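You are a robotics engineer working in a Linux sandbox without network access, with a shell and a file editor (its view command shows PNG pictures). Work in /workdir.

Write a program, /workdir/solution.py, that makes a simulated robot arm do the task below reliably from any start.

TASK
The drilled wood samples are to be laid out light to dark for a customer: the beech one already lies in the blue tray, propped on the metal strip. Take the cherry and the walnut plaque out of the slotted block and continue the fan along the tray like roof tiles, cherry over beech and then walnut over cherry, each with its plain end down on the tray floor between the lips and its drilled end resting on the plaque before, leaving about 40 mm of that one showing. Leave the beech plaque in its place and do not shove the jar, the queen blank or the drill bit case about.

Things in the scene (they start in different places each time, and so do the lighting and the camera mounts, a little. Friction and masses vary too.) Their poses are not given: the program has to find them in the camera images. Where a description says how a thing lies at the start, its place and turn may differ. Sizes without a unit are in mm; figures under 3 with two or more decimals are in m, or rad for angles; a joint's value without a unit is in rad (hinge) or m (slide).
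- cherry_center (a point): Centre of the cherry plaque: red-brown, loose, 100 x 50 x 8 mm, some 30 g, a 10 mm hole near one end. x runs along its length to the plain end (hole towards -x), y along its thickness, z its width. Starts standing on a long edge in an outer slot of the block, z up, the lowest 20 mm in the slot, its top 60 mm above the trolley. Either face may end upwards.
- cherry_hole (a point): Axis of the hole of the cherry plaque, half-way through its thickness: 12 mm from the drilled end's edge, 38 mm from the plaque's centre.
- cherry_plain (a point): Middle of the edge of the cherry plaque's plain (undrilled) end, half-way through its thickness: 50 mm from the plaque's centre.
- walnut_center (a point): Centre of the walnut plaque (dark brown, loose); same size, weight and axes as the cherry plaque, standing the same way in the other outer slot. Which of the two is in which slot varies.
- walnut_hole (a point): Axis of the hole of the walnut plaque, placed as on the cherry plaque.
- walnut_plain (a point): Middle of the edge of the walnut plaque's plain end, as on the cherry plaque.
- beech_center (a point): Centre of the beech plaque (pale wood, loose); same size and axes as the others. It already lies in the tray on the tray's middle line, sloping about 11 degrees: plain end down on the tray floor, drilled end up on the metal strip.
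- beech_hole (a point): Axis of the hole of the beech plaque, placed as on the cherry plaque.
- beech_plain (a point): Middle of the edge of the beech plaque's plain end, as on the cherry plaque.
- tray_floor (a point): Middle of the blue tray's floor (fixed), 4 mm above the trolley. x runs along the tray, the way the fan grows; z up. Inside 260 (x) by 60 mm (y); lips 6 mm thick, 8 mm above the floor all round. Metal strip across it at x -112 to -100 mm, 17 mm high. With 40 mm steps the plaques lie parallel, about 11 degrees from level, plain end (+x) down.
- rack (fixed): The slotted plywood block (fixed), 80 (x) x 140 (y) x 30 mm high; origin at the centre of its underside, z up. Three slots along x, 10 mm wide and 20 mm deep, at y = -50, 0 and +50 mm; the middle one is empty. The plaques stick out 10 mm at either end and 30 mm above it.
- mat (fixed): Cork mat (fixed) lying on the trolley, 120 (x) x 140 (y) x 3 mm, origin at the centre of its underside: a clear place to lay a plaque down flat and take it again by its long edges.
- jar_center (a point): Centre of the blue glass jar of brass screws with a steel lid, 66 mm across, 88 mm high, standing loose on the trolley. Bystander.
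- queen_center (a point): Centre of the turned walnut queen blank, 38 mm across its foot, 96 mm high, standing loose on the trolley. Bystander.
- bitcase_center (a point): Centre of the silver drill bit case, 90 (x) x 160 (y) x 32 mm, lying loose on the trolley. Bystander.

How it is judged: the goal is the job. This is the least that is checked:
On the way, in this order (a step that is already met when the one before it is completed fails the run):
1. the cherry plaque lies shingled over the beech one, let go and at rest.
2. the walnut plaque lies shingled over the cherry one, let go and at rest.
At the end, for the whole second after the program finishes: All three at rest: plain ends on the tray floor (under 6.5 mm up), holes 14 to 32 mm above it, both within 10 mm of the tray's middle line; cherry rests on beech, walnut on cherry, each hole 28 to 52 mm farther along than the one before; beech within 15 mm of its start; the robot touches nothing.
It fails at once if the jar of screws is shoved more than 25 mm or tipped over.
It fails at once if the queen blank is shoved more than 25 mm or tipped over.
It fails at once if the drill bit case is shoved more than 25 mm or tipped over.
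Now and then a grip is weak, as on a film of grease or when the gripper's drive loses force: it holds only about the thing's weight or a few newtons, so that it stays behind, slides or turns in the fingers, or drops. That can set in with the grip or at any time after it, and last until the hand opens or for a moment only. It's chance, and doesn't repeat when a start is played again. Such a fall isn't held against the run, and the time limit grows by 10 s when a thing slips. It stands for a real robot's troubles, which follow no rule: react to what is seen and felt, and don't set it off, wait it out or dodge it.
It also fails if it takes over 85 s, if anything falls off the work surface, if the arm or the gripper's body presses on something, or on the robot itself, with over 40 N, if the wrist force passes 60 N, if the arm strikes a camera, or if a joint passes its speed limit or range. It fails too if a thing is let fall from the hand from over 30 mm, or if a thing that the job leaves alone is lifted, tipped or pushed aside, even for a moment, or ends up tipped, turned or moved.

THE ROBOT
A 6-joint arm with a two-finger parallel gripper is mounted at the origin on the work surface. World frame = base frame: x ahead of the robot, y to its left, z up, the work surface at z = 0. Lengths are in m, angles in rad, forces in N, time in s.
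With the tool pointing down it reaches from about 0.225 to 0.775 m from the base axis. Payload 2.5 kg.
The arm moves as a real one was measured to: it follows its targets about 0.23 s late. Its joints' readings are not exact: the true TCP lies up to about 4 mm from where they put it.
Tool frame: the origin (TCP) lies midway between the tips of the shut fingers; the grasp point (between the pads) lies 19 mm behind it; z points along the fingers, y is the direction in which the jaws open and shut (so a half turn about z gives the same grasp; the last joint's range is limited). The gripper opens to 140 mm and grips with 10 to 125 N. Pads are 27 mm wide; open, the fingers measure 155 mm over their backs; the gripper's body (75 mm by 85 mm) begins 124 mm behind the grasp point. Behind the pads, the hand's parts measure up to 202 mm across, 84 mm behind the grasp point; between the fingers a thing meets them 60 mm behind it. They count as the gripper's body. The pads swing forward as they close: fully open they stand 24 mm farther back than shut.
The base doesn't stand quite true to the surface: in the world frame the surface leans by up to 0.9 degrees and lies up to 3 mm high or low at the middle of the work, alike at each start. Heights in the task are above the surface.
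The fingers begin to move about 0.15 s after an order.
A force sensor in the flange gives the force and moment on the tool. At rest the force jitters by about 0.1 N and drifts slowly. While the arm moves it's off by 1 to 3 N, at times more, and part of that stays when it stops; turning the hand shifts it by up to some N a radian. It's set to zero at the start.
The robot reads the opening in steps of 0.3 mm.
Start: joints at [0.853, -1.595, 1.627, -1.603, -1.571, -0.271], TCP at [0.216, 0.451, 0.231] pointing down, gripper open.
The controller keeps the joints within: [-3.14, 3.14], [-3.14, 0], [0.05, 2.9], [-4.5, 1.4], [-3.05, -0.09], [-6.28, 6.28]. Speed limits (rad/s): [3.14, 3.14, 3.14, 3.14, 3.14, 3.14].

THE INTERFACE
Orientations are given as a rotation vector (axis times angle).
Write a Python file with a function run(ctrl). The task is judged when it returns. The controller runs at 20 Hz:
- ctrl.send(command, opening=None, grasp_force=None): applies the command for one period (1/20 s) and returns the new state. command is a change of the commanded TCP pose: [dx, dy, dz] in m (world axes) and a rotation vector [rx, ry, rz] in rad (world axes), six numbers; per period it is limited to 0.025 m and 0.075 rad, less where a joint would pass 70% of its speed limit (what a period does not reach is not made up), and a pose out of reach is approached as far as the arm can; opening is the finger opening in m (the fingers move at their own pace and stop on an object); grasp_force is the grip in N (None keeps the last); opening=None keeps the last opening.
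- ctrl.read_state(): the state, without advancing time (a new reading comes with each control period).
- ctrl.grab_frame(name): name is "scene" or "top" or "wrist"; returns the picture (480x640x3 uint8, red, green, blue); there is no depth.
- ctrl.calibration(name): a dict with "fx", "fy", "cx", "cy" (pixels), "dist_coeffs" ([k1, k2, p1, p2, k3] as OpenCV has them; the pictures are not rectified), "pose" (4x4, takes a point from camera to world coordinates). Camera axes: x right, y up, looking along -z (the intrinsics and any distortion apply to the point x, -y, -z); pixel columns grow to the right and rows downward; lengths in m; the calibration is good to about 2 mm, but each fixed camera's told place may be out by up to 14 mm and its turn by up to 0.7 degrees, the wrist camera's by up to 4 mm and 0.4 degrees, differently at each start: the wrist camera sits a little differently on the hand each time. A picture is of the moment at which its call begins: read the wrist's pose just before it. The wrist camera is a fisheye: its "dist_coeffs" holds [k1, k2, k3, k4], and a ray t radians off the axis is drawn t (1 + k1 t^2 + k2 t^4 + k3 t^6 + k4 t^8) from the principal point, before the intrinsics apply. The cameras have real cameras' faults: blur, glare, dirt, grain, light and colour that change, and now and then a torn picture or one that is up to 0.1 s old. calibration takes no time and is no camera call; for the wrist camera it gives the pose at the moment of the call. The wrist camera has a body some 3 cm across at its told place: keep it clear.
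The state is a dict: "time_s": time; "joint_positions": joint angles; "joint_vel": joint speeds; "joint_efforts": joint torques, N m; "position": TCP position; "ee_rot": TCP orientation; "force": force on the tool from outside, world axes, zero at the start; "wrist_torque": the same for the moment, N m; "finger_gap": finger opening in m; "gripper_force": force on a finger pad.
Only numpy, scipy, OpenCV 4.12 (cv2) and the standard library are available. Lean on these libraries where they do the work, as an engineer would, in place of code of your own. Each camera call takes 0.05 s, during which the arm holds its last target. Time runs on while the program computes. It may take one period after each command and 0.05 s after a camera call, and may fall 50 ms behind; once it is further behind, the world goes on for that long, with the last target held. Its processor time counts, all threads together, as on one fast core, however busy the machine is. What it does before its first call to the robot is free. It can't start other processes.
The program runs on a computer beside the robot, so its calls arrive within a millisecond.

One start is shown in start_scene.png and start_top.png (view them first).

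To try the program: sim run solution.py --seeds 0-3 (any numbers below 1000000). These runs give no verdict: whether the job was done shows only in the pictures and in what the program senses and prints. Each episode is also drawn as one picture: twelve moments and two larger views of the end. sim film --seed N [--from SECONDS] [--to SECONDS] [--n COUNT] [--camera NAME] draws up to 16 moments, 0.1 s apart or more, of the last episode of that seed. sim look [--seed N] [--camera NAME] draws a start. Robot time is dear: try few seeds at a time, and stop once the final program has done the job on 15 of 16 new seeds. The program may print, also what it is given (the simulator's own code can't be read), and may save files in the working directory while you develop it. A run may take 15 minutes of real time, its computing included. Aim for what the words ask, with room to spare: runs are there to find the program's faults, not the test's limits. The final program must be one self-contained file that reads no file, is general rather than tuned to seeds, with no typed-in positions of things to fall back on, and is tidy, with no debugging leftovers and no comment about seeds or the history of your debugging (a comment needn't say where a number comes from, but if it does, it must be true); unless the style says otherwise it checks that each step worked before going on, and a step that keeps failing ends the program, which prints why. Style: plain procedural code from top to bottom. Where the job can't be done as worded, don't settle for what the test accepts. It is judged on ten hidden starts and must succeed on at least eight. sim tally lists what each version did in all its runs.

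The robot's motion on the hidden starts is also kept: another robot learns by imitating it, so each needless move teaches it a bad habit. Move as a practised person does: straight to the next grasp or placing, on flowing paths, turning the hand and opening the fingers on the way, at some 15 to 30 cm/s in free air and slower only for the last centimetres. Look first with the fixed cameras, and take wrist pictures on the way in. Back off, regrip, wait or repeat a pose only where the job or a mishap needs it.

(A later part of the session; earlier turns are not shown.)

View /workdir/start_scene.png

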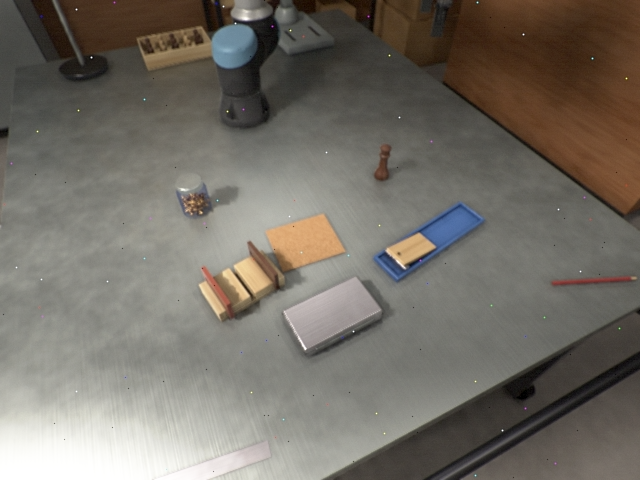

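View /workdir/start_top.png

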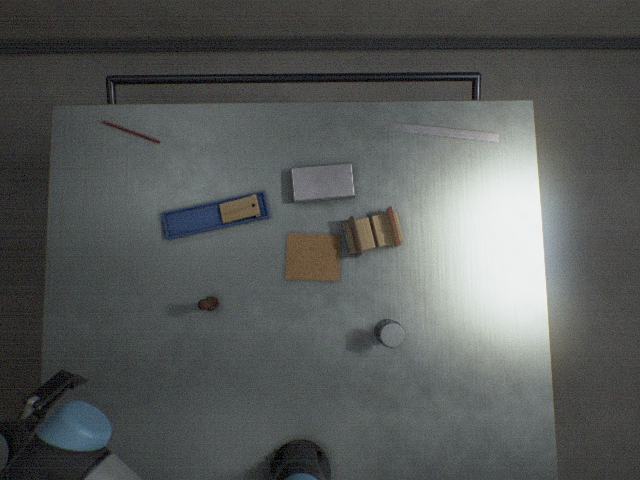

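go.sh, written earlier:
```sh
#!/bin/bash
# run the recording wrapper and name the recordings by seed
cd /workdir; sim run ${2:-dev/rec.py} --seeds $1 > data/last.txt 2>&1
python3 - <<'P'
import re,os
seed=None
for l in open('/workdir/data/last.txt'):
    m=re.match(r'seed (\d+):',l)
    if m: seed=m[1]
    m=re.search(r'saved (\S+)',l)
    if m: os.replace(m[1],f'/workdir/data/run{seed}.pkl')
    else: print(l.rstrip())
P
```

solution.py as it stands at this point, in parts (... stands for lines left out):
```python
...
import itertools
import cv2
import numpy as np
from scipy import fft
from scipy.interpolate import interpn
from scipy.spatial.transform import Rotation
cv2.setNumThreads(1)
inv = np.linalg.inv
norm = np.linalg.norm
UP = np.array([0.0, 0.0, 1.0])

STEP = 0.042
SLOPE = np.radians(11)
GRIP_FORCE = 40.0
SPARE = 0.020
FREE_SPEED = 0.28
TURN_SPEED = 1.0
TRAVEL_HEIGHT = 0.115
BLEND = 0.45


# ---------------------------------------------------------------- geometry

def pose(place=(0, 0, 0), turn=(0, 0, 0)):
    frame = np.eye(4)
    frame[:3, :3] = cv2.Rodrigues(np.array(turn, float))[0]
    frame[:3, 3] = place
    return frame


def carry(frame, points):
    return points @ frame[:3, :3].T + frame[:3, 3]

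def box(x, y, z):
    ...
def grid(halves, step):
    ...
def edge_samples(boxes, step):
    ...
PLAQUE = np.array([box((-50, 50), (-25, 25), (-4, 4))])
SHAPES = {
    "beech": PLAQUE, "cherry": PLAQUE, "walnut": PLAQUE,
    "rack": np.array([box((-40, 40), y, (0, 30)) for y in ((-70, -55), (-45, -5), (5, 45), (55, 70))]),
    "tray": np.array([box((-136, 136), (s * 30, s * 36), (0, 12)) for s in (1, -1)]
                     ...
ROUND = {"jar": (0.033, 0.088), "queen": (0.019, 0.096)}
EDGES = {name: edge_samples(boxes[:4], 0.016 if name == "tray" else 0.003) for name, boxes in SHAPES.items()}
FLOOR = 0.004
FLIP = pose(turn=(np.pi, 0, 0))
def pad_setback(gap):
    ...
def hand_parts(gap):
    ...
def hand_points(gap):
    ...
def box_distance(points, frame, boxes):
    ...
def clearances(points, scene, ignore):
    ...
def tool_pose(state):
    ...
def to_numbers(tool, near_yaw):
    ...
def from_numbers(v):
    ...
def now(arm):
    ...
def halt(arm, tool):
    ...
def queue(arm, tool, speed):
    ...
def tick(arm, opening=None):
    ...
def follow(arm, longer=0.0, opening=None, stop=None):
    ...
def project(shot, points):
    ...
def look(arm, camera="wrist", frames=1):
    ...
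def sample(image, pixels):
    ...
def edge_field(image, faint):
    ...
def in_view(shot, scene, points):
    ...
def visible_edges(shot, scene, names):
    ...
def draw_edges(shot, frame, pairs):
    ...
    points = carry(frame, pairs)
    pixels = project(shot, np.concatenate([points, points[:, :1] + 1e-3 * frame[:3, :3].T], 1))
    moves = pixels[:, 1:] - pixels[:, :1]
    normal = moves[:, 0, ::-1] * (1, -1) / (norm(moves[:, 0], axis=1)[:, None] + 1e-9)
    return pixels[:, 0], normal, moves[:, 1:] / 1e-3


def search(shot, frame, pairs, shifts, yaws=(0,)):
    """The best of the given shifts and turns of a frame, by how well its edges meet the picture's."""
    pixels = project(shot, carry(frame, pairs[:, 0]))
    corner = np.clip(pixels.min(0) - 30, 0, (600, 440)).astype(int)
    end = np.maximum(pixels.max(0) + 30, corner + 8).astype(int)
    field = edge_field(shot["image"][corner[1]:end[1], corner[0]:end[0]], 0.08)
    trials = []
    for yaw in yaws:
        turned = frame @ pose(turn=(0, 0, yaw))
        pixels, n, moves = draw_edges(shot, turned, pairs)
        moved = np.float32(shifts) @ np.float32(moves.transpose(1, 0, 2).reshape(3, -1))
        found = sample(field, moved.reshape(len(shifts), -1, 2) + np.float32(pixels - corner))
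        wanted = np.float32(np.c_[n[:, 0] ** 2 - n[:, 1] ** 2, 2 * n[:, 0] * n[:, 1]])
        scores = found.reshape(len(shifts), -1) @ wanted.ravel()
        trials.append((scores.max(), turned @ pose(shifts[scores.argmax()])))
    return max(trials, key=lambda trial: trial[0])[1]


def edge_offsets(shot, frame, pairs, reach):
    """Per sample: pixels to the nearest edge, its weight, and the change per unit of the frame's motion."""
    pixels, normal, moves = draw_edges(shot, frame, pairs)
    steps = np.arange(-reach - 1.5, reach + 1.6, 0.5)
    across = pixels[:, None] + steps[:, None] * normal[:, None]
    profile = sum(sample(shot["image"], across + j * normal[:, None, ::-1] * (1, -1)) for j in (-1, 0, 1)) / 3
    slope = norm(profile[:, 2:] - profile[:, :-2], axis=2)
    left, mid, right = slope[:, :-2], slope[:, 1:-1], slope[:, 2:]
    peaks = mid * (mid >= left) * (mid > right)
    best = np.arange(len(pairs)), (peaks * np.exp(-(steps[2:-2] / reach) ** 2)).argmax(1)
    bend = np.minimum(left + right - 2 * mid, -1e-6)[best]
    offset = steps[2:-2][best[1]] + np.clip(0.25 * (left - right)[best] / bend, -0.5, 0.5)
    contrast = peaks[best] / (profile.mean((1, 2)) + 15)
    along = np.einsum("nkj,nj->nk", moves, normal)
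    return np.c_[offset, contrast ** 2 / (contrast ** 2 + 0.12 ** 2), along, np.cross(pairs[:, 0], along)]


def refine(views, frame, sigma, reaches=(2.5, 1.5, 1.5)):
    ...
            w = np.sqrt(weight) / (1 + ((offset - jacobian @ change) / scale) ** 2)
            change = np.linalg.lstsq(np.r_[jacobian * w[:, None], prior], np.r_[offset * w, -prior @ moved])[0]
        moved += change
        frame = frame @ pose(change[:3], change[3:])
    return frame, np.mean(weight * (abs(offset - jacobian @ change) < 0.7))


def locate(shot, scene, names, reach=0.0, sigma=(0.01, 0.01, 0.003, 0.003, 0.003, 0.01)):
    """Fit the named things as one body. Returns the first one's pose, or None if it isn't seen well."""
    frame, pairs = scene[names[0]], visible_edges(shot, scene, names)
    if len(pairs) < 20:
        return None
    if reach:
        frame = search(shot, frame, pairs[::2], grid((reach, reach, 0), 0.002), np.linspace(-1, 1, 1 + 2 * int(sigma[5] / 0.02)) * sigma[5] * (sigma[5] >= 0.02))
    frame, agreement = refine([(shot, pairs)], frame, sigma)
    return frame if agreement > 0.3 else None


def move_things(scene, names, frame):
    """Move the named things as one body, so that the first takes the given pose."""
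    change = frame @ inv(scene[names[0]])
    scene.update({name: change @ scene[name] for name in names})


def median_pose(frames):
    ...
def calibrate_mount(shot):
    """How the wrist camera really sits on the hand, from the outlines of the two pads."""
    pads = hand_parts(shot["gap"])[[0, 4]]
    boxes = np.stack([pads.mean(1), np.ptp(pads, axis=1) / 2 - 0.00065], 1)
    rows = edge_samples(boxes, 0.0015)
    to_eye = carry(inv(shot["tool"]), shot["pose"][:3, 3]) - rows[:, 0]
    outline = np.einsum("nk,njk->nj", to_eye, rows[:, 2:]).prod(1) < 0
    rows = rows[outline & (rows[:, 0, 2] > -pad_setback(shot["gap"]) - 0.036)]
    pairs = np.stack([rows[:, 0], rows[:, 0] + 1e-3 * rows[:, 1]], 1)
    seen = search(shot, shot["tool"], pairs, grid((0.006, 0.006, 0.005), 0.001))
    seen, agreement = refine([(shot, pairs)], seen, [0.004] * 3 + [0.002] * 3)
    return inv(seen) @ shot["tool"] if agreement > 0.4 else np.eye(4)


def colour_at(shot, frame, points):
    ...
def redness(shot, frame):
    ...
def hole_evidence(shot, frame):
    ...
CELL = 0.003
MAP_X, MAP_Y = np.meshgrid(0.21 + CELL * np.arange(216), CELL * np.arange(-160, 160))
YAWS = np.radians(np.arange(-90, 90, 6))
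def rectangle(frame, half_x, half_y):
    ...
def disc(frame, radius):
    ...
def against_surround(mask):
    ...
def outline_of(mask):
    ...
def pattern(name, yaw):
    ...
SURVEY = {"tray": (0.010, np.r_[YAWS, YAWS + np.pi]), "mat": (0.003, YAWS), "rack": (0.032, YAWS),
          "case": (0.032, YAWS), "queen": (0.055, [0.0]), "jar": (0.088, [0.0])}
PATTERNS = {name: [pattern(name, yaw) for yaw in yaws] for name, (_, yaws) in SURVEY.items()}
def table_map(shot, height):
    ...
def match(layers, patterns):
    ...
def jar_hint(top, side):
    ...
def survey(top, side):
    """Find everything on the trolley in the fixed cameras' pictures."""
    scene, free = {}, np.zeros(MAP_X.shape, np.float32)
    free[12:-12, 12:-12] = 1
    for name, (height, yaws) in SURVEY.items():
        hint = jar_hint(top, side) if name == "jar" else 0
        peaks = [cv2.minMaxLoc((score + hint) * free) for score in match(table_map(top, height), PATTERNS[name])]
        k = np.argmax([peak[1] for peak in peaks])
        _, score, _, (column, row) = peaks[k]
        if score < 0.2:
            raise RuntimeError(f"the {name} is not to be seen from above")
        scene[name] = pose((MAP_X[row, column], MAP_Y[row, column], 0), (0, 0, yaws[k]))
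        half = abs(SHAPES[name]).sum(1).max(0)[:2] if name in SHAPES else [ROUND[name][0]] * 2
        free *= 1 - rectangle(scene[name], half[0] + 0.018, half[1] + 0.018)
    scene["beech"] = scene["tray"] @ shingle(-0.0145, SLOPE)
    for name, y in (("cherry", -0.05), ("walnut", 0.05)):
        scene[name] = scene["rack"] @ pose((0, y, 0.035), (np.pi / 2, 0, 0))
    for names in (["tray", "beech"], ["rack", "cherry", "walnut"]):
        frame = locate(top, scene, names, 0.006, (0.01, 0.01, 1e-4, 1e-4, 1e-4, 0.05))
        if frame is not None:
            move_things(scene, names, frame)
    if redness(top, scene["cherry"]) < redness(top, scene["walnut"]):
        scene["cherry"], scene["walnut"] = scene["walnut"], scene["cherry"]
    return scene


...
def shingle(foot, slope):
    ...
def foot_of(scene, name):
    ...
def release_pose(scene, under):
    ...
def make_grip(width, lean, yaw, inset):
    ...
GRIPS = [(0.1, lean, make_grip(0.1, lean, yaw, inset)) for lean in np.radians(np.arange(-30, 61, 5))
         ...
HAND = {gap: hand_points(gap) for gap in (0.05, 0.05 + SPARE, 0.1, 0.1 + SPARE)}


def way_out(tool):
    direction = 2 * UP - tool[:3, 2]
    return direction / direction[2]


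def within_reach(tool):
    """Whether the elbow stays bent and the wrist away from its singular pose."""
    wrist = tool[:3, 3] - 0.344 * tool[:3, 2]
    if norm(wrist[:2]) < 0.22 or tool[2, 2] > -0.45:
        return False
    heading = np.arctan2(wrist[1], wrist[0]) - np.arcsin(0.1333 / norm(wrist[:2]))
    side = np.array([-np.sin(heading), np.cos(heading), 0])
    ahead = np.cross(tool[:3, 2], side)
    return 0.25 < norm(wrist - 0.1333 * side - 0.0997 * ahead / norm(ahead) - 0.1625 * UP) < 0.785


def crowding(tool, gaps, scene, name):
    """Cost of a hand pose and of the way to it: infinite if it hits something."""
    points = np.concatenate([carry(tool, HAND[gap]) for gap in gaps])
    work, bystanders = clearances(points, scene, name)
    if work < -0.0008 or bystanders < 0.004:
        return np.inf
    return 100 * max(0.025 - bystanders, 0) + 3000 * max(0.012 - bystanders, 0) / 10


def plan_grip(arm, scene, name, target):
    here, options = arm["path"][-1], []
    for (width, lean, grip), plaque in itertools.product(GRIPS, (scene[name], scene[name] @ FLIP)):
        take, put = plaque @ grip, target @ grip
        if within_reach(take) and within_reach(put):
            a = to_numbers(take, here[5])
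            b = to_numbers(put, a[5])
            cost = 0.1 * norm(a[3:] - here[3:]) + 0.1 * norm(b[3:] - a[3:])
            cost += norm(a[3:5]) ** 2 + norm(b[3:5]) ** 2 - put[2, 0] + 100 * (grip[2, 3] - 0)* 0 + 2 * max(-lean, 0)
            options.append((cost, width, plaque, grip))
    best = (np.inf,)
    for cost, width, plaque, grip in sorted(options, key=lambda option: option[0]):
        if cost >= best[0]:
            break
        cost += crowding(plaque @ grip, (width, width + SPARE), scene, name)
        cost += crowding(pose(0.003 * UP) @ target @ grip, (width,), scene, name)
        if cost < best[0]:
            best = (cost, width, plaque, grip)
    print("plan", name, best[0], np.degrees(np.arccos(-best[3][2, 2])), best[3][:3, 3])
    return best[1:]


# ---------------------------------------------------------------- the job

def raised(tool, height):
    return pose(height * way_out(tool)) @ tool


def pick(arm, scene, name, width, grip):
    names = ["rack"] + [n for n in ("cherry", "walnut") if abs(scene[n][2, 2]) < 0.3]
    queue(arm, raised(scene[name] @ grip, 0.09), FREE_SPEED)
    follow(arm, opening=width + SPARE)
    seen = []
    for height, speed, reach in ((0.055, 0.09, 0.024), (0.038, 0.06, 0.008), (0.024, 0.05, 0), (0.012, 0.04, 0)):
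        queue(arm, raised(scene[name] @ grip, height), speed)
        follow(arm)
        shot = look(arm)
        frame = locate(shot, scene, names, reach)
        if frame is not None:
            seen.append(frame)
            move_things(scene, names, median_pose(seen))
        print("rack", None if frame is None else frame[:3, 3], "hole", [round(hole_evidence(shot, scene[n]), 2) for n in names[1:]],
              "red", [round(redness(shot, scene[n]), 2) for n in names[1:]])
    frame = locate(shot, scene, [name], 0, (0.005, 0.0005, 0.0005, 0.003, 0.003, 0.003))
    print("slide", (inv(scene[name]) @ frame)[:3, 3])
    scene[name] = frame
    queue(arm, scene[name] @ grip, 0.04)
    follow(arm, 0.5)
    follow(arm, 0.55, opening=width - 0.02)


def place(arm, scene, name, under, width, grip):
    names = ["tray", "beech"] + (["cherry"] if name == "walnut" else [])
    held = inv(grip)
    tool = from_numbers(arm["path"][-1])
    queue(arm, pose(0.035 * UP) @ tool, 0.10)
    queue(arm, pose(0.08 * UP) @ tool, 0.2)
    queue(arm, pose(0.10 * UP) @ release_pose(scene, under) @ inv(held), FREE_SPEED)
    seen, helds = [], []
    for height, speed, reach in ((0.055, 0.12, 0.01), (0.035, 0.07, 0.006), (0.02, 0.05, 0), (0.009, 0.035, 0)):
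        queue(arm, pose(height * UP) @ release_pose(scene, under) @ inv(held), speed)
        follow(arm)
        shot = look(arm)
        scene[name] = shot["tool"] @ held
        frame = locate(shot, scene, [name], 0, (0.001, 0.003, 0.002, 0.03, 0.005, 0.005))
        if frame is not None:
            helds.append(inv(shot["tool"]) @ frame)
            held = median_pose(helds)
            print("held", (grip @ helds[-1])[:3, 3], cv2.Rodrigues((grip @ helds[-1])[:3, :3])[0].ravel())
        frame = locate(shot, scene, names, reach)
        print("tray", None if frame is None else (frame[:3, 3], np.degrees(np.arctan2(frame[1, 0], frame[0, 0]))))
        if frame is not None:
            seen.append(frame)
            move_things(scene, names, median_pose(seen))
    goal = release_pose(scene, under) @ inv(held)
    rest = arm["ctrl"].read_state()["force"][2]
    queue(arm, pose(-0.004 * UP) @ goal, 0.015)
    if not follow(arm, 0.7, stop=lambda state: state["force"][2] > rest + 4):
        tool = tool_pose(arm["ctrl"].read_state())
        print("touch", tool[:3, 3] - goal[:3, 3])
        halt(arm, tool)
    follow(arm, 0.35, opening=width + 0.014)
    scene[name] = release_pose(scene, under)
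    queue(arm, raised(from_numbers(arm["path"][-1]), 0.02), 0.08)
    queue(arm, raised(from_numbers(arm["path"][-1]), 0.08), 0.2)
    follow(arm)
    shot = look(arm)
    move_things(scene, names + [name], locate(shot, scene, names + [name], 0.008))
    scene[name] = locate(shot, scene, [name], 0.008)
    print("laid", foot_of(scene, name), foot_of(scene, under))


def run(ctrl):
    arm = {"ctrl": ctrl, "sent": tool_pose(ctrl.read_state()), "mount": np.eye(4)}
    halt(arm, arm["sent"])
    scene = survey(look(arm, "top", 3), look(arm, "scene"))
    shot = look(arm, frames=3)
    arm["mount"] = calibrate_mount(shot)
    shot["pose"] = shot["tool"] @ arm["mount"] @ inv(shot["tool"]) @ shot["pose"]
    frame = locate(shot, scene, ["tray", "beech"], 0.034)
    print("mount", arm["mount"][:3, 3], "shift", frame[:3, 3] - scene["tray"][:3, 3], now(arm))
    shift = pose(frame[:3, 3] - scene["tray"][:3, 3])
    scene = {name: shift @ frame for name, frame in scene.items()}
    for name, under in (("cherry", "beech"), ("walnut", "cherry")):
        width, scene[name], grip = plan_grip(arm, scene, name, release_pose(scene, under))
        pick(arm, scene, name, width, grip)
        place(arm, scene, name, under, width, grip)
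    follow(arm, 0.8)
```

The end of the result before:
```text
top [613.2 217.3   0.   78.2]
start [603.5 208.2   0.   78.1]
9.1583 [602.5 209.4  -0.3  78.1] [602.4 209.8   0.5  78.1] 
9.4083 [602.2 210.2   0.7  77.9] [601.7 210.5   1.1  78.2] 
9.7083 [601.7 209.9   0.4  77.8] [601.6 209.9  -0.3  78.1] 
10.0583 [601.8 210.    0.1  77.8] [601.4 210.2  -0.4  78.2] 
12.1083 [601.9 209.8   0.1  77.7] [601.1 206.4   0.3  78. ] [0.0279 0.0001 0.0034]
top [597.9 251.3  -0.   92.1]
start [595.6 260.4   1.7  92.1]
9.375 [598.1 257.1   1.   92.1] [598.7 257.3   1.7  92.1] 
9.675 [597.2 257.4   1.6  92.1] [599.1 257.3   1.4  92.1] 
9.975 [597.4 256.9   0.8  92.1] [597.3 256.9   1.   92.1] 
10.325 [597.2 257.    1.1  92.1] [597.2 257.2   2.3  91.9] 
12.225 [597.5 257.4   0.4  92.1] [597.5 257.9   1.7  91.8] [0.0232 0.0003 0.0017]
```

```bash
cd /workdir; python3 - <<'E'
s=open('solution.py').read()
s=s.replace("GRIP_FORCE = 40.0","GRIP_FORCE = 30.0").replace("TRAVEL_HEIGHT = 0.115","TRAVEL_HEIGHT = 0.125")
a=s.index('def search(');b=s.index('def edge_offsets')
s=s[:a]+'''def search(shot, frame, pairs, shifts, turns=((0, 0, 0),)):
    """The best of the given turns and shifts of a frame, by how well its edges meet the picture's."""
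    pixels = project(shot, carry(frame, pairs[:, 0]))
    corner = np.clip(pixels.min(0) - 30, 0, (600, 440)).astype(int)
    end = np.maximum(pixels.max(0) + 30, corner + 8).astype(int)
    field = edge_field(shot["image"][corner[1]:end[1], corner[0]:end[0]], 0.08)
    trials = []
    for turn in turns:
        turned = frame @ pose(turn=turn)
        pixels, n, moves = draw_edges(shot, turned, pairs)
        moved = np.float32(shifts) @ np.float32(moves.transpose(1, 0, 2).reshape(3, -1))
        found = sample(field, moved.reshape(len(shifts), -1, 2) + np.float32(pixels - corner))
        wanted = np.float32(np.c_[n[:, 0] ** 2 - n[:, 1] ** 2, 2 * n[:, 0] * n[:, 1]])
        scores = found.reshape(len(shifts), -1) @ wanted.ravel() / len(pairs)
        trials.append((turned @ pose(shifts[scores.argmax()]), scores.max()))
    return max(trials, key=lambda trial: trial[1])


'''+s[b:]
a=s.index('def locate(');b=s.index('def move_things')
s=s[:a]+'''def locate(shot, scene, names, sigma, reach=0.0):
    """Fit the named things as one body. Returns the first one's pose, or None if it isn't seen well."""
    frame, pairs = scene[names[0]], visible_edges(shot, scene, names)
    if len(pairs) < 20:
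        return None
    if reach:
        turns = grid((0, 0, 0.05 if sigma[5] > 0.02 else 0), 0.025)
        frame, _ = search(shot, frame, pairs[::1 + len(pairs) // 150], grid((reach, reach, 0), 0.002), turns)
    frame, agreement = refine([(shot, pairs)], frame, sigma)
    return frame if agreement > 0.35 else None


'''+s[b:]
s=s.replace('    seen = search(shot, shot["tool"]','    seen, _ = search(shot, shot["tool"]')
s=s.replace('locate(top, scene, names, 0.006, (0.01, 0.01, 1e-4, 1e-4, 1e-4, 0.05))','locate(top, scene, names, FROM_AFAR, 0.006)')
s=s.replace('''BLEND = 0.45
''','''BLEND = 0.45

# How far a fit may move a thing along and about its own x, y and z.
FROM_AFAR = (0.01, 0.01, 1e-4, 1e-4, 1e-4, 0.05)
ON_TROLLEY = (0.01, 0.01, 0.003, 0.003, 0.003, 0.02)
IN_SLOT = (0.005, 0.0005, 0.0005, 0.003, 0.003, 0.003)
IN_HAND = (0.001, 0.004, 0.0015, 0.03, 0.01, 0.01)
LOOSE = (0.01, 0.01, 0.002, 0.03, 0.03, 0.05)
''')
a=s.index('def crowding');
s=s[:a]+'''def crowding(tool, gaps, scene, name):
    """Cost of a hand pose: infinite where it hits something, high where it passes close by a bystander."""
    work, bystanders = clearances(np.concatenate([carry(tool, HAND[gap]) for gap in gaps]), scene, name)
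    if work < 0.0008 or bystanders < 0.006:
        return np.inf
    return 50 * max(0.025 - bystanders, 0) + 400 * max(0.014 - bystanders, 0)


def placing_cost(scene, name, width, tool):
    return crowding(raised(tool, 0.003), [width], scene, name) if within_reach(tool) else np.inf


def plan_grip(arm, scene, name, target):
    """The handiest grip that serves both to take the plaque and to lay it at the target, or None."""
    here, options = arm["path"][-1], []
    for (width, extra, grip), plaque in itertools.product(GRIPS, (scene[name], scene[name] @ FLIP)):
        take, put = plaque @ grip, target @ grip
        if within_reach(take) and within_reach(put):
            first = to_numbers(take, here[5])
            second = to_numbers(put, first[5])
            turning = norm(first[3:] - here[3:]) + norm(second[3:] - first[3:])
            leaning = norm(first[3:5]) ** 2 + norm(second[3:5]) ** 2
            options.append((extra + 0.15 * turning + leaning, width, plaque, grip))
    least, best = np.inf, None
    for cost, width, plaque, grip in sorted(options, key=lambda option: option[0]):
        for tool, gaps in ((plaque @ grip, [width, width + SPARE]), (raised(plaque @ grip, 0.04), [width + SPARE])):
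            if cost < least:
                cost += crowding(tool, gaps, scene, name)
        if cost < least:
            cost += placing_cost(scene, name, width, target @ grip)
        if cost < least:
            least, best = cost, (width, plaque, grip)
    print("plan", name, least, best and (best[0], np.degrees(np.arccos(-best[2][2, 2])), best[2][:3, 3], best[2][:3, 0]))
    return best


# ---------------------------------------------------------------- the job

def target_now(arm):
    return from_numbers(arm["path"][-1])


def aloft(tool):
    return raised(tool, max(TRAVEL_HEIGHT - tool[2, 3], 0))


def in_slot(scene, name):
    at = inv(scene["rack"]) @ scene[name]
    return abs(at[1, 2]) > 0.95 and abs(at[0, 3]) < 0.04 and abs(at[1, 3]) < 0.06 and abs(at[2, 3] - 0.035) < 0.01


def pressed(arm, limit):
    """A test for an upward force on the hand that has risen by more than the limit from now."""
    rest = arm["ctrl"].read_state()["force"][2]
    return lambda state: state["force"][2] > rest + limit


def approach(arm, scene, name, width, grip):
    """Bring the open hand down over the plaque, measuring it on the way. False if the plan no longer fits."""
    slotted = [n for n in ("cherry", "walnut") if in_slot(scene, n)]
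    names, sigma = (["rack", *slotted], ON_TROLLEY) if name in slotted else ([name], LOOSE)
    queue(arm, aloft(scene[name] @ grip), FREE_SPEED)
    follow(arm, opening=width + SPARE)
    seen, hole, rack_before = [], 0.0, scene["rack"][:3, 3]
    for height, speed in ((0.07, 0.17), (0.045, 0.10), (0.028, 0.07), (0.014, 0.05)):
        queue(arm, raised(scene[name] @ grip, height), speed)
        follow(arm)
        shot = look(arm)
        frame = locate(shot, scene, names, sigma, 0.008 if seen else 0.024)
        print("seen", None if frame is None else frame[:3, 3])
        if frame is not None:
            seen.append(frame)
            move_things(scene, names, median_pose(seen))
            hole += hole_evidence(shot, scene[name])
    for other in ("jar", "queen", "mat", "case"):
        scene[other] = pose((scene["rack"][:3, 3] - rack_before) / (1 + 10 * norm(scene[other][:3, 3] - rack_before) ** 2)) @ scene[other]
    print("hole", hole, [redness(shot, scene[n]) for n in slotted])
    if len(seen) < 2:
        return "it can't be made out from the hand"
    if len(slotted) == 2 and redness(shot, scene["cherry"]) < redness(shot, scene["walnut"]):
        scene["cherry"], scene["walnut"] = scene["walnut"], scene["cherry"]
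        return "it stands in the other slot"
    if hole < -0.15:
        scene[name] = scene[name] @ pose(turn=(0, 0, np.pi))
        return "its hole is at the other end"
    if name in slotted:
        frame = locate(shot, scene, [name], IN_SLOT)
        scene[name] = scene[name] if frame is None else frame
    return None


def close_on(arm, scene, name, width, grip):
    """The last centimetre and the grip. The pads swing forward as they shut, so the hand yields to that."""
    queue(arm, scene[name] @ grip, 0.035)
    if not follow(arm, 0.3, width + 0.012, pressed(arm, 6)):
        halt(arm, raised(tool_pose(arm["ctrl"].read_state()), 0.004))
    pushes = pressed(arm, 6)
    for opening in [*np.linspace(width + 0.009, width - 0.006, 6), *[width - 0.02] * 3]:
        state = tick(arm, opening)
        if pushes(state):
            halt(arm, raised(tool_pose(state), 0.0005))
    print("gap", state["finger_gap"], state["gripper_force"], state["position"] - (scene[name] @ grip)[:3, 3])
    return None if abs(state["finger_gap"] - width + 0.001) < 0.005 else "the fingers did not close on it"


def check_hold(shot, scene, name, held):
    """The plaque's pose in the hand, looked for farther afield in case it has slid or turned."""
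    scene[name] = shot["tool"] @ held
    pairs = visible_edges(shot, scene, [name])
    _, stayed = search(shot, scene[name], pairs, grid((0, 0.002, 0), 0.001))
    frame, moved = search(shot, scene[name], pairs, grid((0, 0.024, 0), 0.001), grid((0.9, 0, 0), 0.1))
    if moved > stayed + 0.25:
        scene[name] = frame
    frame = locate(shot, scene, [name], IN_HAND)
    print("hold", round(stayed, 2), round(moved, 2))
    return None if frame is None else inv(shot["tool"]) @ frame


def carry_to_tray(arm, scene, name, under, width, grip):
    """Lift the plaque, roll it flat on the way and set it down on the one before."""
    def empty(state):
        return state["finger_gap"] < width - 0.009

    names = ["tray", "beech"] + ([under] if under != "beech" else [])
    held, holds, seen = inv(grip), [], []
    queue(arm, pose(0.03 * UP) @ target_now(arm), 0.10)
    queue(arm, pose((TRAVEL_HEIGHT - target_now(arm)[2, 3]) * UP) @ target_now(arm), 0.2)
    queue(arm, aloft(release_pose(scene, under) @ grip), FREE_SPEED)
    for height, speed in ((0.055, 0.17), (0.033, 0.09), (0.018, 0.06), (0.007, 0.04)):
        queue(arm, raised(release_pose(scene, under) @ inv(held), height), speed)
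        if not follow(arm, stop=empty):
            return "it slipped out of the fingers"
        shot = look(arm)
        hold = check_hold(shot, scene, name, held)
        if hold is not None:
            holds.append(hold)
            held = median_pose(holds)
        frame = locate(shot, scene, names, ON_TROLLEY[:5] + (0.006,), 0.006 if seen else 0.016)
        print("tray", None if frame is None else frame[:3, 3], (grip @ held)[:3, 3], cv2.Rodrigues((grip @ held)[:3, :3])[0].ravel())
        if frame is not None:
            seen.append(frame)
            move_things(scene, names, median_pose(seen))
    goal = release_pose(scene, under) @ inv(held)
    set_down(arm, goal, width)
    scene[name] = release_pose(scene, under)
    shot = look(arm)
    frame = locate(shot, scene, names, ON_TROLLEY[:5] + (0.006,), 0.006)
    if frame is not None:
        move_things(scene, names + [name], frame)
    scene[name] = scene[name] @ pose(turn=(0, -0.026, 0))
    frame = locate(shot, scene, [name], LOOSE, 0.01)
    if frame is None:
        return "it is not seen where it was laid"
    scene[name] = frame
    print("laid", foot_of(scene, name), foot_of(scene, under), Rotation.from_matrix((inv(scene["tray"]) @ frame)[:3, :3]).as_euler("xyz", True), hole_evidence(shot, frame))
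    return None


def set_down(arm, goal, width):
    """Lower the hand until it feels the support, let go and start back up."""
    queue(arm, pose(-0.004 * UP) @ goal, 0.018)
    if not follow(arm, 0.6, stop=pressed(arm, 3.5)):
        halt(arm, tool_pose(arm["ctrl"].read_state()))
    print("touch", target_now(arm)[:3, 3] - goal[:3, 3])
    follow(arm, 0.15, opening=width + 0.014)
    queue(arm, raised(target_now(arm), 0.015), 0.07)
    queue(arm, aloft(target_now(arm)), 0.18)
    follow(arm)


def find_again(arm, scene, name):
    halt(arm, arm["sent"])
    follow(arm, 0.8, opening=0.12)
    look(arm), look(arm, "top"), look(arm, "scene")
    raise RuntimeError("lost")


def look_around(arm):
    """Survey the trolley, calibrate the wrist camera and tie the survey to what that camera sees."""
    scene = survey(look(arm, "top", 3), look(arm, "scene"))
    arm["mount"] = calibrate_mount(look(arm, frames=3))
    tray = locate(look(arm), scene, ["tray", "beech"], ON_TROLLEY[:5] + (0.006,), 0.034)
    shift = pose() if tray is None else pose(tray[:3, 3] - scene["tray"][:3, 3])
    print("mount", arm["mount"][:3, 3], shift[:3, 3])
    return {name: shift @ frame for name, frame in scene.items()}


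def run(ctrl):
    arm = {"ctrl": ctrl, "sent": tool_pose(ctrl.read_state()), "mount": np.eye(4)}
    halt(arm, arm["sent"])
    scene = look_around(arm)
    for name, under in (("cherry", "beech"), ("walnut", "cherry")):
        width, scene[name], grip = plan_grip(arm, scene, name, release_pose(scene, under))
        trouble = (approach(arm, scene, name, width, grip) or close_on(arm, scene, name, width, grip)
                   or carry_to_tray(arm, scene, name, under, width, grip))
        if trouble:
            print(name, trouble)
            find_again(arm, scene, name)
    follow(arm, 0.6)
'''
a=s.index('GRIPS = [');b=s.index('def within_reach')
s=s[:a]+'''# Width, a cost that favours leaning towards the robot with the camera on top, and the grip itself.
GRIPS = [(0.1, 2 * max(-lean, 0) + 0.8 * max(lean * np.sign(yaw), 0) + 20 * inset, make_grip(0.1, lean, yaw, inset))
         for lean in np.radians(np.arange(-30, 61, 5)) for yaw in (-np.pi / 2, np.pi / 2) for inset in (0.0, 0.0025)]
GRIPS += [(0.05, 0.6, make_grip(0.05, lean, yaw, 0.0025)) for lean in (-0.3, -0.1, 0.2) for yaw in (0, np.pi)]
HAND = {gap: hand_points(gap) for gap in (0.05, 0.05 + SPARE, 0.1, 0.1 + SPARE)}


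def raised(tool, height):
    """The pose moved up by a height, and a little back along the fingers."""
    direction = 2 * UP - tool[:3, 2]
    return pose(height * direction / direction[2]) @ tool


'''+s[b:]
open('solution.py','w').write(s)
E
dev/go.sh 0,1,4,5,6,7 || true
```

```text
seed 0: ran (22.77 s, 0.23 s of it while the program computed)
  peaks (forces smoothed over 0.04 s; joint_speed as a share of its limit): {'wrist_N': 23.47, 'joint_speed': 0.5}
  printed:
     0.57 mount [ 0.0018 -0.0003  0.0014] [-0.0115 -0.0003  0.0006]
     0.57 plan cherry 1.9650896402636877 (0.1, np.float64(45.0), array([-0.    , -0.0171, -0.002 ]), array([ 0.    , -0.7071,  0.7071]))
     3.97 seen None
     4.22 seen [ 0.5988 -0.2519 -0.0034]
     4.57 seen [ 0.5984 -0.2514 -0.0026]
     4.82 seen [ 0.5984 -0.2515 -0.0027]
     4.82 hole 2.0241122 [np.float32(1.7377343), np.float32(1.5710611)]
     5.92 gap 0.098335 32.52829313278198 [ 0.0001 -0.0002  0.0008]
     8.92 hold 0.82 0.82
     8.92 tray [0.631  0.1772 0.0003] [-0.0001  0.001   0.    ] [-0.0137  0.0015  0.0023]
     9.17 hold 0.75 0.76
     9.17 tray [0.6331 0.1763 0.0018] [ 0.      0.0011 -0.    ] [-0.0206  0.0019  0.0028]
     9.42 hold 0.79 0.79
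     9.42 tray [0.6349 0.1819 0.0014] [0.    0.001 0.   ] [-0.0276  0.0019  0.0023]
     9.72 hold 0.75 0.78
     9.72 tray [0.6347 0.1758 0.0003] [0.     0.0011 0.0001] [-0.0331  0.0023  0.0033]
    10.57 touch [-0.0005  0.0005 -0.0003]
    11.37 laid [0.0304 0.0044 0.0043] [-0.0145 -0.      0.004 ] [-0.1542 11.4985  0.2475] 0.2164959
    11.37 plan walnut 1.8437094168776809 (0.1, np.float64(45.0), array([-0.    , -0.0171, -0.002 ]), array([ 0.    , -0.7071,  0.7071]))
    13.52 seen None
    13.77 seen [ 0.6003 -0.257  -0.0011]
    13.97 seen [ 0.6    -0.2567 -0.0004]
    14.27 seen [ 0.5999 -0.2566 -0.0002]
    14.27 hole 2.790565 [np.float32(1.5447224)]
    15.37 gap 0.098058 30.806896811355955 [ 0.0001 -0.0002  0.0008]
    18.32 hold 0.78 0.8
    18.32 tray [0.6337 0.1764 0.002 ] [ 0.0003  0.0001 -0.0002] [0.0018 0.0027 0.0062]
    18.57 hold 0.8 0.8
    18.57 tray [0.6406 0.1812 0.0016] [ 0.0003  0.     -0.0001] [-0.0007  0.0028  0.0069]
    18.87 hold 0.68 0.68
    18.87 tray [0.6345 0.1827 0.0023] [ 0.0003  0.0001 -0.    ] [-0.0031  0.0028  0.0076]
    19.12 hold 0.63 0.63
    19.12 tray [0.6341 0.1766 0.0021] [0.0002 0.0001 0.0003] [-0.0051  0.0028  0.0076]
    20.02 touch [-0.0004  0.0002 -0.001 ]
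    20.82 laid [0.0723 0.004  0.0068] [0.0304 0.0044 0.0043] [-0.8786 10.801  -1.6871] 0.09204535
seed 1: ran (24.04 s, 0.14 s of it while the program computed)
  peaks (forces smoothed over 0.04 s; joint_speed as a share of its limit): {'wrist_N': 8.92, 'joint_speed': 0.48}
  printed:
     0.54 mount [ 0.0005  0.0032 -0.0005] [ 0.0114 -0.0182  0.0014]
     0.54 plan cherry 2.0539659665672705 (0.1, np.float64(40.00000000000001), array([-0.    , -0.0162, -0.0035]), array([ 0.    , -0.766 ,  0.6428]))
     3.99 seen [ 0.5688 -0.2964  0.0035]
     4.24 seen [ 0.5686 -0.2959  0.0002]
     4.49 seen [ 0.5687 -0.2965  0.0028]
     4.79 seen [ 0.5684 -0.2961  0.002 ]
     4.79 hole 3.4895473 [np.float32(1.3617661), np.float32(1.0833774)]
     5.94 gap 0.097781 31.27070993577945 [ 0.0001 -0.0001  0.0007]
     9.19 hold 0.88 0.88
     9.19 tray [0.5504 0.2869 0.0012] [ 0.0002  0.0003 -0.0006] [-0.0053  0.0017  0.0047]
     9.49 hold 0.78 0.78
     9.49 tray [0.5493 0.2928 0.0012] [ 0.0001  0.0002 -0.0008] [-0.0057  0.0023  0.0056]
     9.74 hold 0.72 0.72
     9.74 tray [0.5506 0.2871 0.001 ] [ 0.0001  0.0003 -0.0007] [-0.0057  0.0021  0.0047]
    10.04 hold 0.76 0.81
    10.04 tray [0.5486 0.2927 0.0011] [ 0.0001  0.0006 -0.0007] [-0.0061  0.0021  0.0029]
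    11.14 touch [ 0.0003 -0.0003 -0.0026]
    11.94 laid [0.0281 0.0004 0.0053] [-0.0145  0.      0.004 ] [-1.4377 11.0186 -0.948 ] 0.5700432
    11.94 plan walnut 2.1540917200832737 (0.1, np.float64(45.0), array([-0.    , -0.0171,  0.0005]), array([ 0.    , -0.7071,  0.7071]))
    14.34 seen [ 0.5684 -0.298  -0.0001]
    14.64 seen [ 0.5689 -0.2964  0.001 ]
    14.89 seen [ 0.569  -0.2964  0.0023]
    15.14 seen [ 0.5689 -0.2962  0.002 ]
    15.14 hole 5.0596113 [np.float32(1.1324543)]
    16.24 gap 0.09722700000000001 30.60454479244072 [ 0.0001 -0.0002  0.0008]
    19.49 hold 0.87 0.87
    19.49 tray [0.5495 0.2871 0.0013] [ 0.0002 -0.0001 -0.0003] [0.0034 0.0001 0.0006]
    19.74 hold 0.79 0.79
    19.74 tray [0.554  0.2904 0.0011] [ 0.0003 -0.     -0.0003] [0.0043 0.0002 0.0012]
    19.99 hold 0.73 0.73
    19.99 tray [0.5501 0.2879 0.0013] [ 0.0003 -0.     -0.0002] [0.0053 0.0002 0.0018]
    20.29 hold 0.67 0.69
    20.29 tray [0.5488 0.2935 0.0012] [ 0.0003 -0.     -0.0002] [0.0097 0.0002 0.003 ]
    21.34 touch [ 0.     -0.0001 -0.0029]
    22.14 laid [ 0.0663 -0.      0.008 ] [0.0281 0.0004 0.0053] [-1.5848 10.9588 -1.2671] 0.8691294
seed 4: ran (22.73 s, 0.13 s of it while the program computed)
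  peaks (forces smoothed over 0.04 s; joint_speed as a share of its limit): {'wrist_N': 19.47, 'joint_speed': 0.4}
  printed:
     0.53 mount [-0.0019  0.0006 -0.0023] [ 0.0078  0.0001 -0.    ]
     0.53 plan cherry 2.0245104620969467 (0.1, np.float64(45.0), array([-0.    , -0.0171, -0.002 ]), array([ 0.    , -0.7071,  0.7071]))
     3.93 seen [ 0.5713 -0.2856  0.0025]
     4.18 seen [ 0.5712 -0.2851  0.0018]
     4.43 seen [ 0.5713 -0.2851  0.0009]
     4.73 seen [ 0.5712 -0.2848  0.0013]
     4.73 hole 1.7792755 [np.float32(1.7122953), np.float32(1.3926173)]
     5.88 gap 0.098058 31.122685864320374 [ 0.0001 -0.0002  0.0007]
     8.98 hold 0.79 0.79
     8.98 tray [ 0.6048  0.2567 -0.001 ] [ 0.0001 -0.0003 -0.    ] [-0.0018  0.0016  0.0043]
     9.28 hold 0.8 0.8
     9.28 tray [ 0.6042  0.2571 -0.0008] [-0.     -0.0001  0.0002] [-0.0037  0.0019  0.0049]
     9.53 hold 0.84 0.89
     9.53 tray [ 0.6044  0.257  -0.0009] [ 0.0001 -0.0001  0.0003] [-0.0019  0.0022  0.0055]
     9.83 hold 0.82 0.9
     9.83 tray [ 0.6047  0.2569 -0.0016] [ 0.0001 -0.0001  0.0004] [-0.0019  0.0022  0.0065]
    10.53 touch [-0.0009  0.0004  0.0016]
    11.33 laid [0.0282 0.0021 0.0042] [-0.0145 -0.      0.004 ] [-0.5092 10.8273 -0.0185] 0.7088185
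    11.33 plan walnut 3.015379786872903 (0.1, np.float64(29.999999999999993), array([ 0.    ,  0.0138, -0.0065]), array([0.   , 0.866, 0.5  ]))
    13.43 seen [ 0.5714 -0.2879  0.0013]
    13.73 seen [ 0.5712 -0.289   0.002 ]
    13.98 seen [ 0.5713 -0.2896  0.0009]
    14.28 seen [ 0.5711 -0.2892  0.0014]
    14.28 hole 6.8989944 [np.float32(1.4069936)]
    15.43 gap 0.098058 31.790745866746875 [ 0.0001 -0.0001  0.0006]
    18.38 hold 0.91 0.91
    18.38 tray [ 0.601   0.2575 -0.0004] [ 0.0001  0.0003 -0.0002] [ 0.0024  0.     -0.0066]
    18.63 hold 0.87 0.87
    18.63 tray [ 0.6     0.258  -0.0004] [ 0.0003  0.0003 -0.0002] [ 0.0039 -0.0003 -0.0078]
    18.88 hold 0.79 0.79
    18.88 tray [ 0.6004  0.2584 -0.0005] [ 0.0004  0.0003 -0.0002] [ 0.0053 -0.0006 -0.009 ]
    19.18 hold 0.76 0.76
    19.18 tray [ 0.6049  0.257  -0.0013] [ 0.0004  0.0002 -0.0001] [ 0.0057 -0.0006 -0.009 ]
    20.03 touch [ 0.0005  0.0001 -0.0004]
    20.83 laid [0.0707 0.0017 0.0055] [0.0282 0.0021 0.0042] [ 0.1953 10.8788  0.1372] 1.1003222
seed 5: ran (23.27 s, 0.12 s of it while the program computed)
  peaks (forces smoothed over 0.04 s; joint_speed as a share of its limit): {'wrist_N': 16.65, 'joint_speed': 0.38}
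  printed:
     0.53 mount [-0.0028 -0.0003 -0.0017] [ 0.0004 -0.0004  0.0014]
     0.53 plan cherry 2.043469755968975 (0.1, np.float64(45.0), array([-0.    , -0.0171, -0.002 ]), array([ 0.    , -0.7071,  0.7071]))
     3.88 seen [ 0.51   -0.2938  0.0029]
     4.12 seen [ 0.5103 -0.294   0.0017]
     4.38 seen [ 0.5111 -0.2898 -0.0011]
     4.67 seen [ 0.5112 -0.2892 -0.0004]
     4.67 hole 4.535837 [np.float32(1.7778893), np.float32(1.6470621)]
     5.88 gap 0.098058 30.848630356158537 [ 0.0001 -0.0002  0.0008]
     9.03 hold 0.83 0.83
     9.03 tray [0.6525 0.2239 0.0012] [ 0.     -0.0001  0.    ] [-0.0035 -0.0028 -0.0054]
     9.32 hold 0.78 0.79
     9.32 tray [0.6521 0.2296 0.0025] [-0.      0.0002  0.0004] [-0.0077 -0.0038 -0.008 ]
     9.57 hold 0.77 0.84
     9.57 tray [0.6512 0.2242 0.0019] [-0.0001  0.0005  0.0007] [-0.0118 -0.0048 -0.0105]
     9.88 hold 0.75 0.85
     9.88 tray [0.6514 0.224  0.0016] [-0.0001  0.0012  0.0013] [-0.0247 -0.0057 -0.0144]
    10.68 touch [-0.0009  0.0003  0.0008]
    11.47 laid [0.0318 0.0007 0.0053] [-0.0145 -0.      0.004 ] [-0.6234 10.7556 -1.0773] 0.026902393
    11.47 plan walnut 1.9062004035889557 (0.1, np.float64(45.0), array([-0.    , -0.0171, -0.002 ]), array([ 0.    , -0.7071,  0.7071]))
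    13.82 seen [ 0.5114 -0.2906  0.0011]
    14.07 seen [ 0.5103 -0.2912 -0.0011]
    14.32 seen [ 0.5101 -0.2908 -0.0003]
    14.62 seen [ 0.5102 -0.2906 -0.    ]
    14.62 hole 8.442677 [np.float32(1.5392339)]
    15.72 gap 0.097781 30.537573663968942 [ 0.0002 -0.0002  0.0007]
    18.88 hold 0.87 0.88
    18.88 tray [0.6565 0.224  0.0013] [ 0.0001 -0.0001 -0.0003] [ 0.0031 -0.0006 -0.0002]
    19.18 hold 0.73 0.73
    19.18 tray [0.6513 0.2252 0.0018] [ 0.0002 -0.0001 -0.0003] [ 0.0037 -0.0009 -0.0011]
    19.43 hold 0.68 0.68
    19.43 tray [0.651  0.2247 0.0021] [ 0.0002 -0.0001 -0.0003] [ 0.0043 -0.0011 -0.0017]
    19.68 hold 0.68 0.69
    19.68 tray [0.651  0.2248 0.002 ] [ 0.0002 -0.0001 -0.0004] [ 0.0043 -0.0011 -0.0017]
    20.57 touch [-0.0003  0.0001 -0.0016]
    21.38 laid [0.0697 0.     0.0063] [0.0318 0.0007 0.0053] [-0.4713 11.006  -1.0127] -0.599428
seed 6: ran (23.25 s, 0.05 s of it while the program computed)
  peaks (forces smoothed over 0.04 s; joint_speed as a share of its limit): {'wrist_N': 19.27, 'joint_speed': 0.38}
  printed:
     0.45 mount [-0.0007 -0.0005  0.0022] [0.0056 0.0033 0.0011]
     0.45 plan cherry 2.014372531574991 (0.1, np.float64(45.0), array([-0.    , -0.0171, -0.002 ]), array([ 0.    , -0.7071,  0.7071]))
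     3.85 seen [ 0.5463 -0.2869  0.001 ]
     4.15 seen [ 0.5463 -0.2857  0.0014]
     4.40 seen [ 0.5463 -0.2857  0.002 ]
     4.65 seen [ 0.5462 -0.2869  0.0018]
     4.65 hole 1.8628535 [np.float32(1.4328089), np.float32(1.1637845)]
     5.75 gap 0.097781 30.797850144699623 [ 0.0001 -0.0002  0.0008]
     8.85 hold 0.79 0.81
     8.85 tray [0.5911 0.1526 0.0008] [ 0.0001 -0.0001 -0.0003] [ 0.0073 -0.      0.001 ]
     9.15 hold 0.76 0.81
     9.15 tray [0.5857 0.1584 0.0017] [0.0001 0.0002 0.0001] [ 0.0035 -0.0001  0.0013]
     9.40 hold 0.78 0.78
     9.40 tray [0.585  0.1589 0.0014] [ 0.0001 -0.0001 -0.0001] [ 0.0073 -0.0001  0.0016]
     9.70 hold 0.83 0.83
     9.70 tray [0.5853 0.1588 0.0008] [ 0.0002 -0.0001 -0.0001] [ 0.0108 -0.0001  0.0029]
    10.50 touch [-0.0005  0.0001 -0.0004]
    11.30 laid [0.029  0.0019 0.0047] [-0.0145 -0.      0.004 ] [ 0.0866 10.6495 -0.3868] 0.13399507
    11.30 plan walnut 2.518896321910432 (0.1, np.float64(40.00000000000001), array([-0.    , -0.0166, -0.001 ]), array([ 0.    , -0.766 ,  0.6428]))
    13.65 seen [ 0.5454 -0.2871  0.0014]
    13.90 seen [ 0.5454 -0.2861  0.0009]
    14.15 seen [ 0.5456 -0.2861  0.0015]
    14.45 seen [ 0.5455 -0.286   0.0016]
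    14.45 hole 1.1350493 [np.float32(1.2056402)]
    15.55 gap 0.09722700000000001 30.6409537073705 [ 0.     -0.0002  0.0007]
    18.65 hold 0.87 0.87
    18.65 tray [0.5894 0.1531 0.0031] [-0.     -0.0008 -0.0007] [0.0115 0.0016 0.004 ]
    18.90 hold 0.72 0.8
    18.90 tray [0.5861 0.153  0.0028] [ 0.     -0.0008 -0.0007] [0.0168 0.0023 0.0058]
    19.20 hold 0.82 0.87
    19.20 tray [0.5862 0.1589 0.0018] [ 0.0001 -0.0008 -0.0007] [0.0198 0.0031 0.0076]
    19.45 hold 0.79 0.87
    19.45 tray [0.586  0.1588 0.0014] [ 0.0001 -0.0007 -0.0007] [0.0215 0.0033 0.0085]
    20.55 touch [-0.0001 -0.0006 -0.0026]
    21.35 laid [0.0713 0.0005 0.0056] [0.029  0.0019 0.0047] [-1.1214 11.2145 -0.4798] 0.87063694
seed 7: ran (21.94 s, 0.09 s of it while the program computed)
  peaks (forces smoothed over 0.04 s; joint_speed as a share of its limit): {'wrist_N': 9.83, 'joint_speed': 0.39}
  printed:
     0.49 mount [-0.0009  0.0017  0.0005] [ 0.0054 -0.0003  0.001 ]
     0.49 plan cherry 1.9597766738503748 (0.1, np.float64(45.0), array([-0.    , -0.0171, -0.002 ]), array([ 0.    , -0.7071,  0.7071]))
     3.69 seen [ 0.5597 -0.1988  0.0023]
     3.94 seen [ 0.5597 -0.199   0.0019]
     4.19 seen [ 0.5597 -0.1987  0.0019]
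     4.49 seen [ 0.5598 -0.1982  0.0018]
     4.49 hole 1.544455 [np.float32(1.4694917), np.float32(1.2245613)]
     5.59 gap 0.097781 30.826368733504452 [ 0.     -0.0002  0.0007]
     8.59 hold 0.6 0.6
     8.59 tray [0.6146 0.2033 0.0008] [-0.     -0.0006 -0.0001] [-0.0054  0.001   0.0041]
     8.84 hold 0.55 0.61
     8.84 tray [0.6215 0.2026 0.0009] [ 0.0001 -0.0007 -0.0002] [-0.0057  0.0013  0.0053]
     9.14 hold 0.65 0.66
     9.14 tray [0.6254 0.2013 0.0011] [-0.     -0.0006 -0.0001] [-0.0061  0.0015  0.0064]
     9.44 hold 0.8 0.82
     9.44 tray [0.6274 0.2014 0.0008] [-0.0001 -0.0005 -0.0001] [-0.0139  0.0016  0.0074]
     9.94 touch [-0.0051  0.0012  0.0064]
    10.69 laid [0.0283 0.0067 0.0054] [-0.0145 -0.      0.004 ] [-1.1497 11.2039  0.8503] 0.99614674
    10.69 plan walnut 1.8551929969690926 (0.1, np.float64(45.0), array([-0.    , -0.0171, -0.002 ]), array([ 0.    , -0.7071,  0.7071]))
    12.84 seen [ 0.5603 -0.1995  0.0023]
    13.09 seen [ 0.5599 -0.1988  0.0015]
    13.39 seen [ 0.5593 -0.198   0.001 ]
    13.69 seen [ 0.5593 -0.1983  0.0013]
    13.69 hole 3.4230235 [np.float32(1.2376851)]
    14.79 gap 0.097781 30.478393697412685 [ 0.0001 -0.0002  0.0007]
    17.79 hold 0.63 0.63
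    17.79 tray [0.6257 0.2009 0.0009] [-0.0001 -0.0005 -0.0003] [0.0107 0.0022 0.0049]
    17.99 hold 0.72 0.72
    17.99 tray [0.6258 0.2016 0.0013] [-0.0001 -0.0006 -0.0004] [0.0109 0.0029 0.0063]
    18.24 hold 0.72 0.72
    18.24 tray [0.6251 0.2029 0.0018] [-0.0001 -0.0006 -0.0005] [0.0111 0.0036 0.0077]
    18.54 hold 0.8 0.8
    18.54 tray [0.6248 0.2026 0.0015] [-0.0001 -0.0006 -0.0005] [0.0111 0.0036 0.0084]
    19.24 touch [-0.0002 -0.0001  0.0023]
    20.04 laid [ 0.0707 -0.0022  0.0064] [0.0283 0.0067 0.0054] [-1.0613 10.8937 -1.8523] 0.9447663
seed 0 drawn, picture: /workdir/pics/film_26_0.png
seed 1 drawn, picture: /workdir/pics/film_26_1.png
seed 4 drawn, picture: /workdir/pics/film_26_4.png
seed 5 drawn, picture: /workdir/pics/film_26_5.png
seed 6 drawn, picture: /workdir/pics/film_26_6.png
seed 7 drawn, picture: /workdir/pics/film_26_7.png
6 run
```

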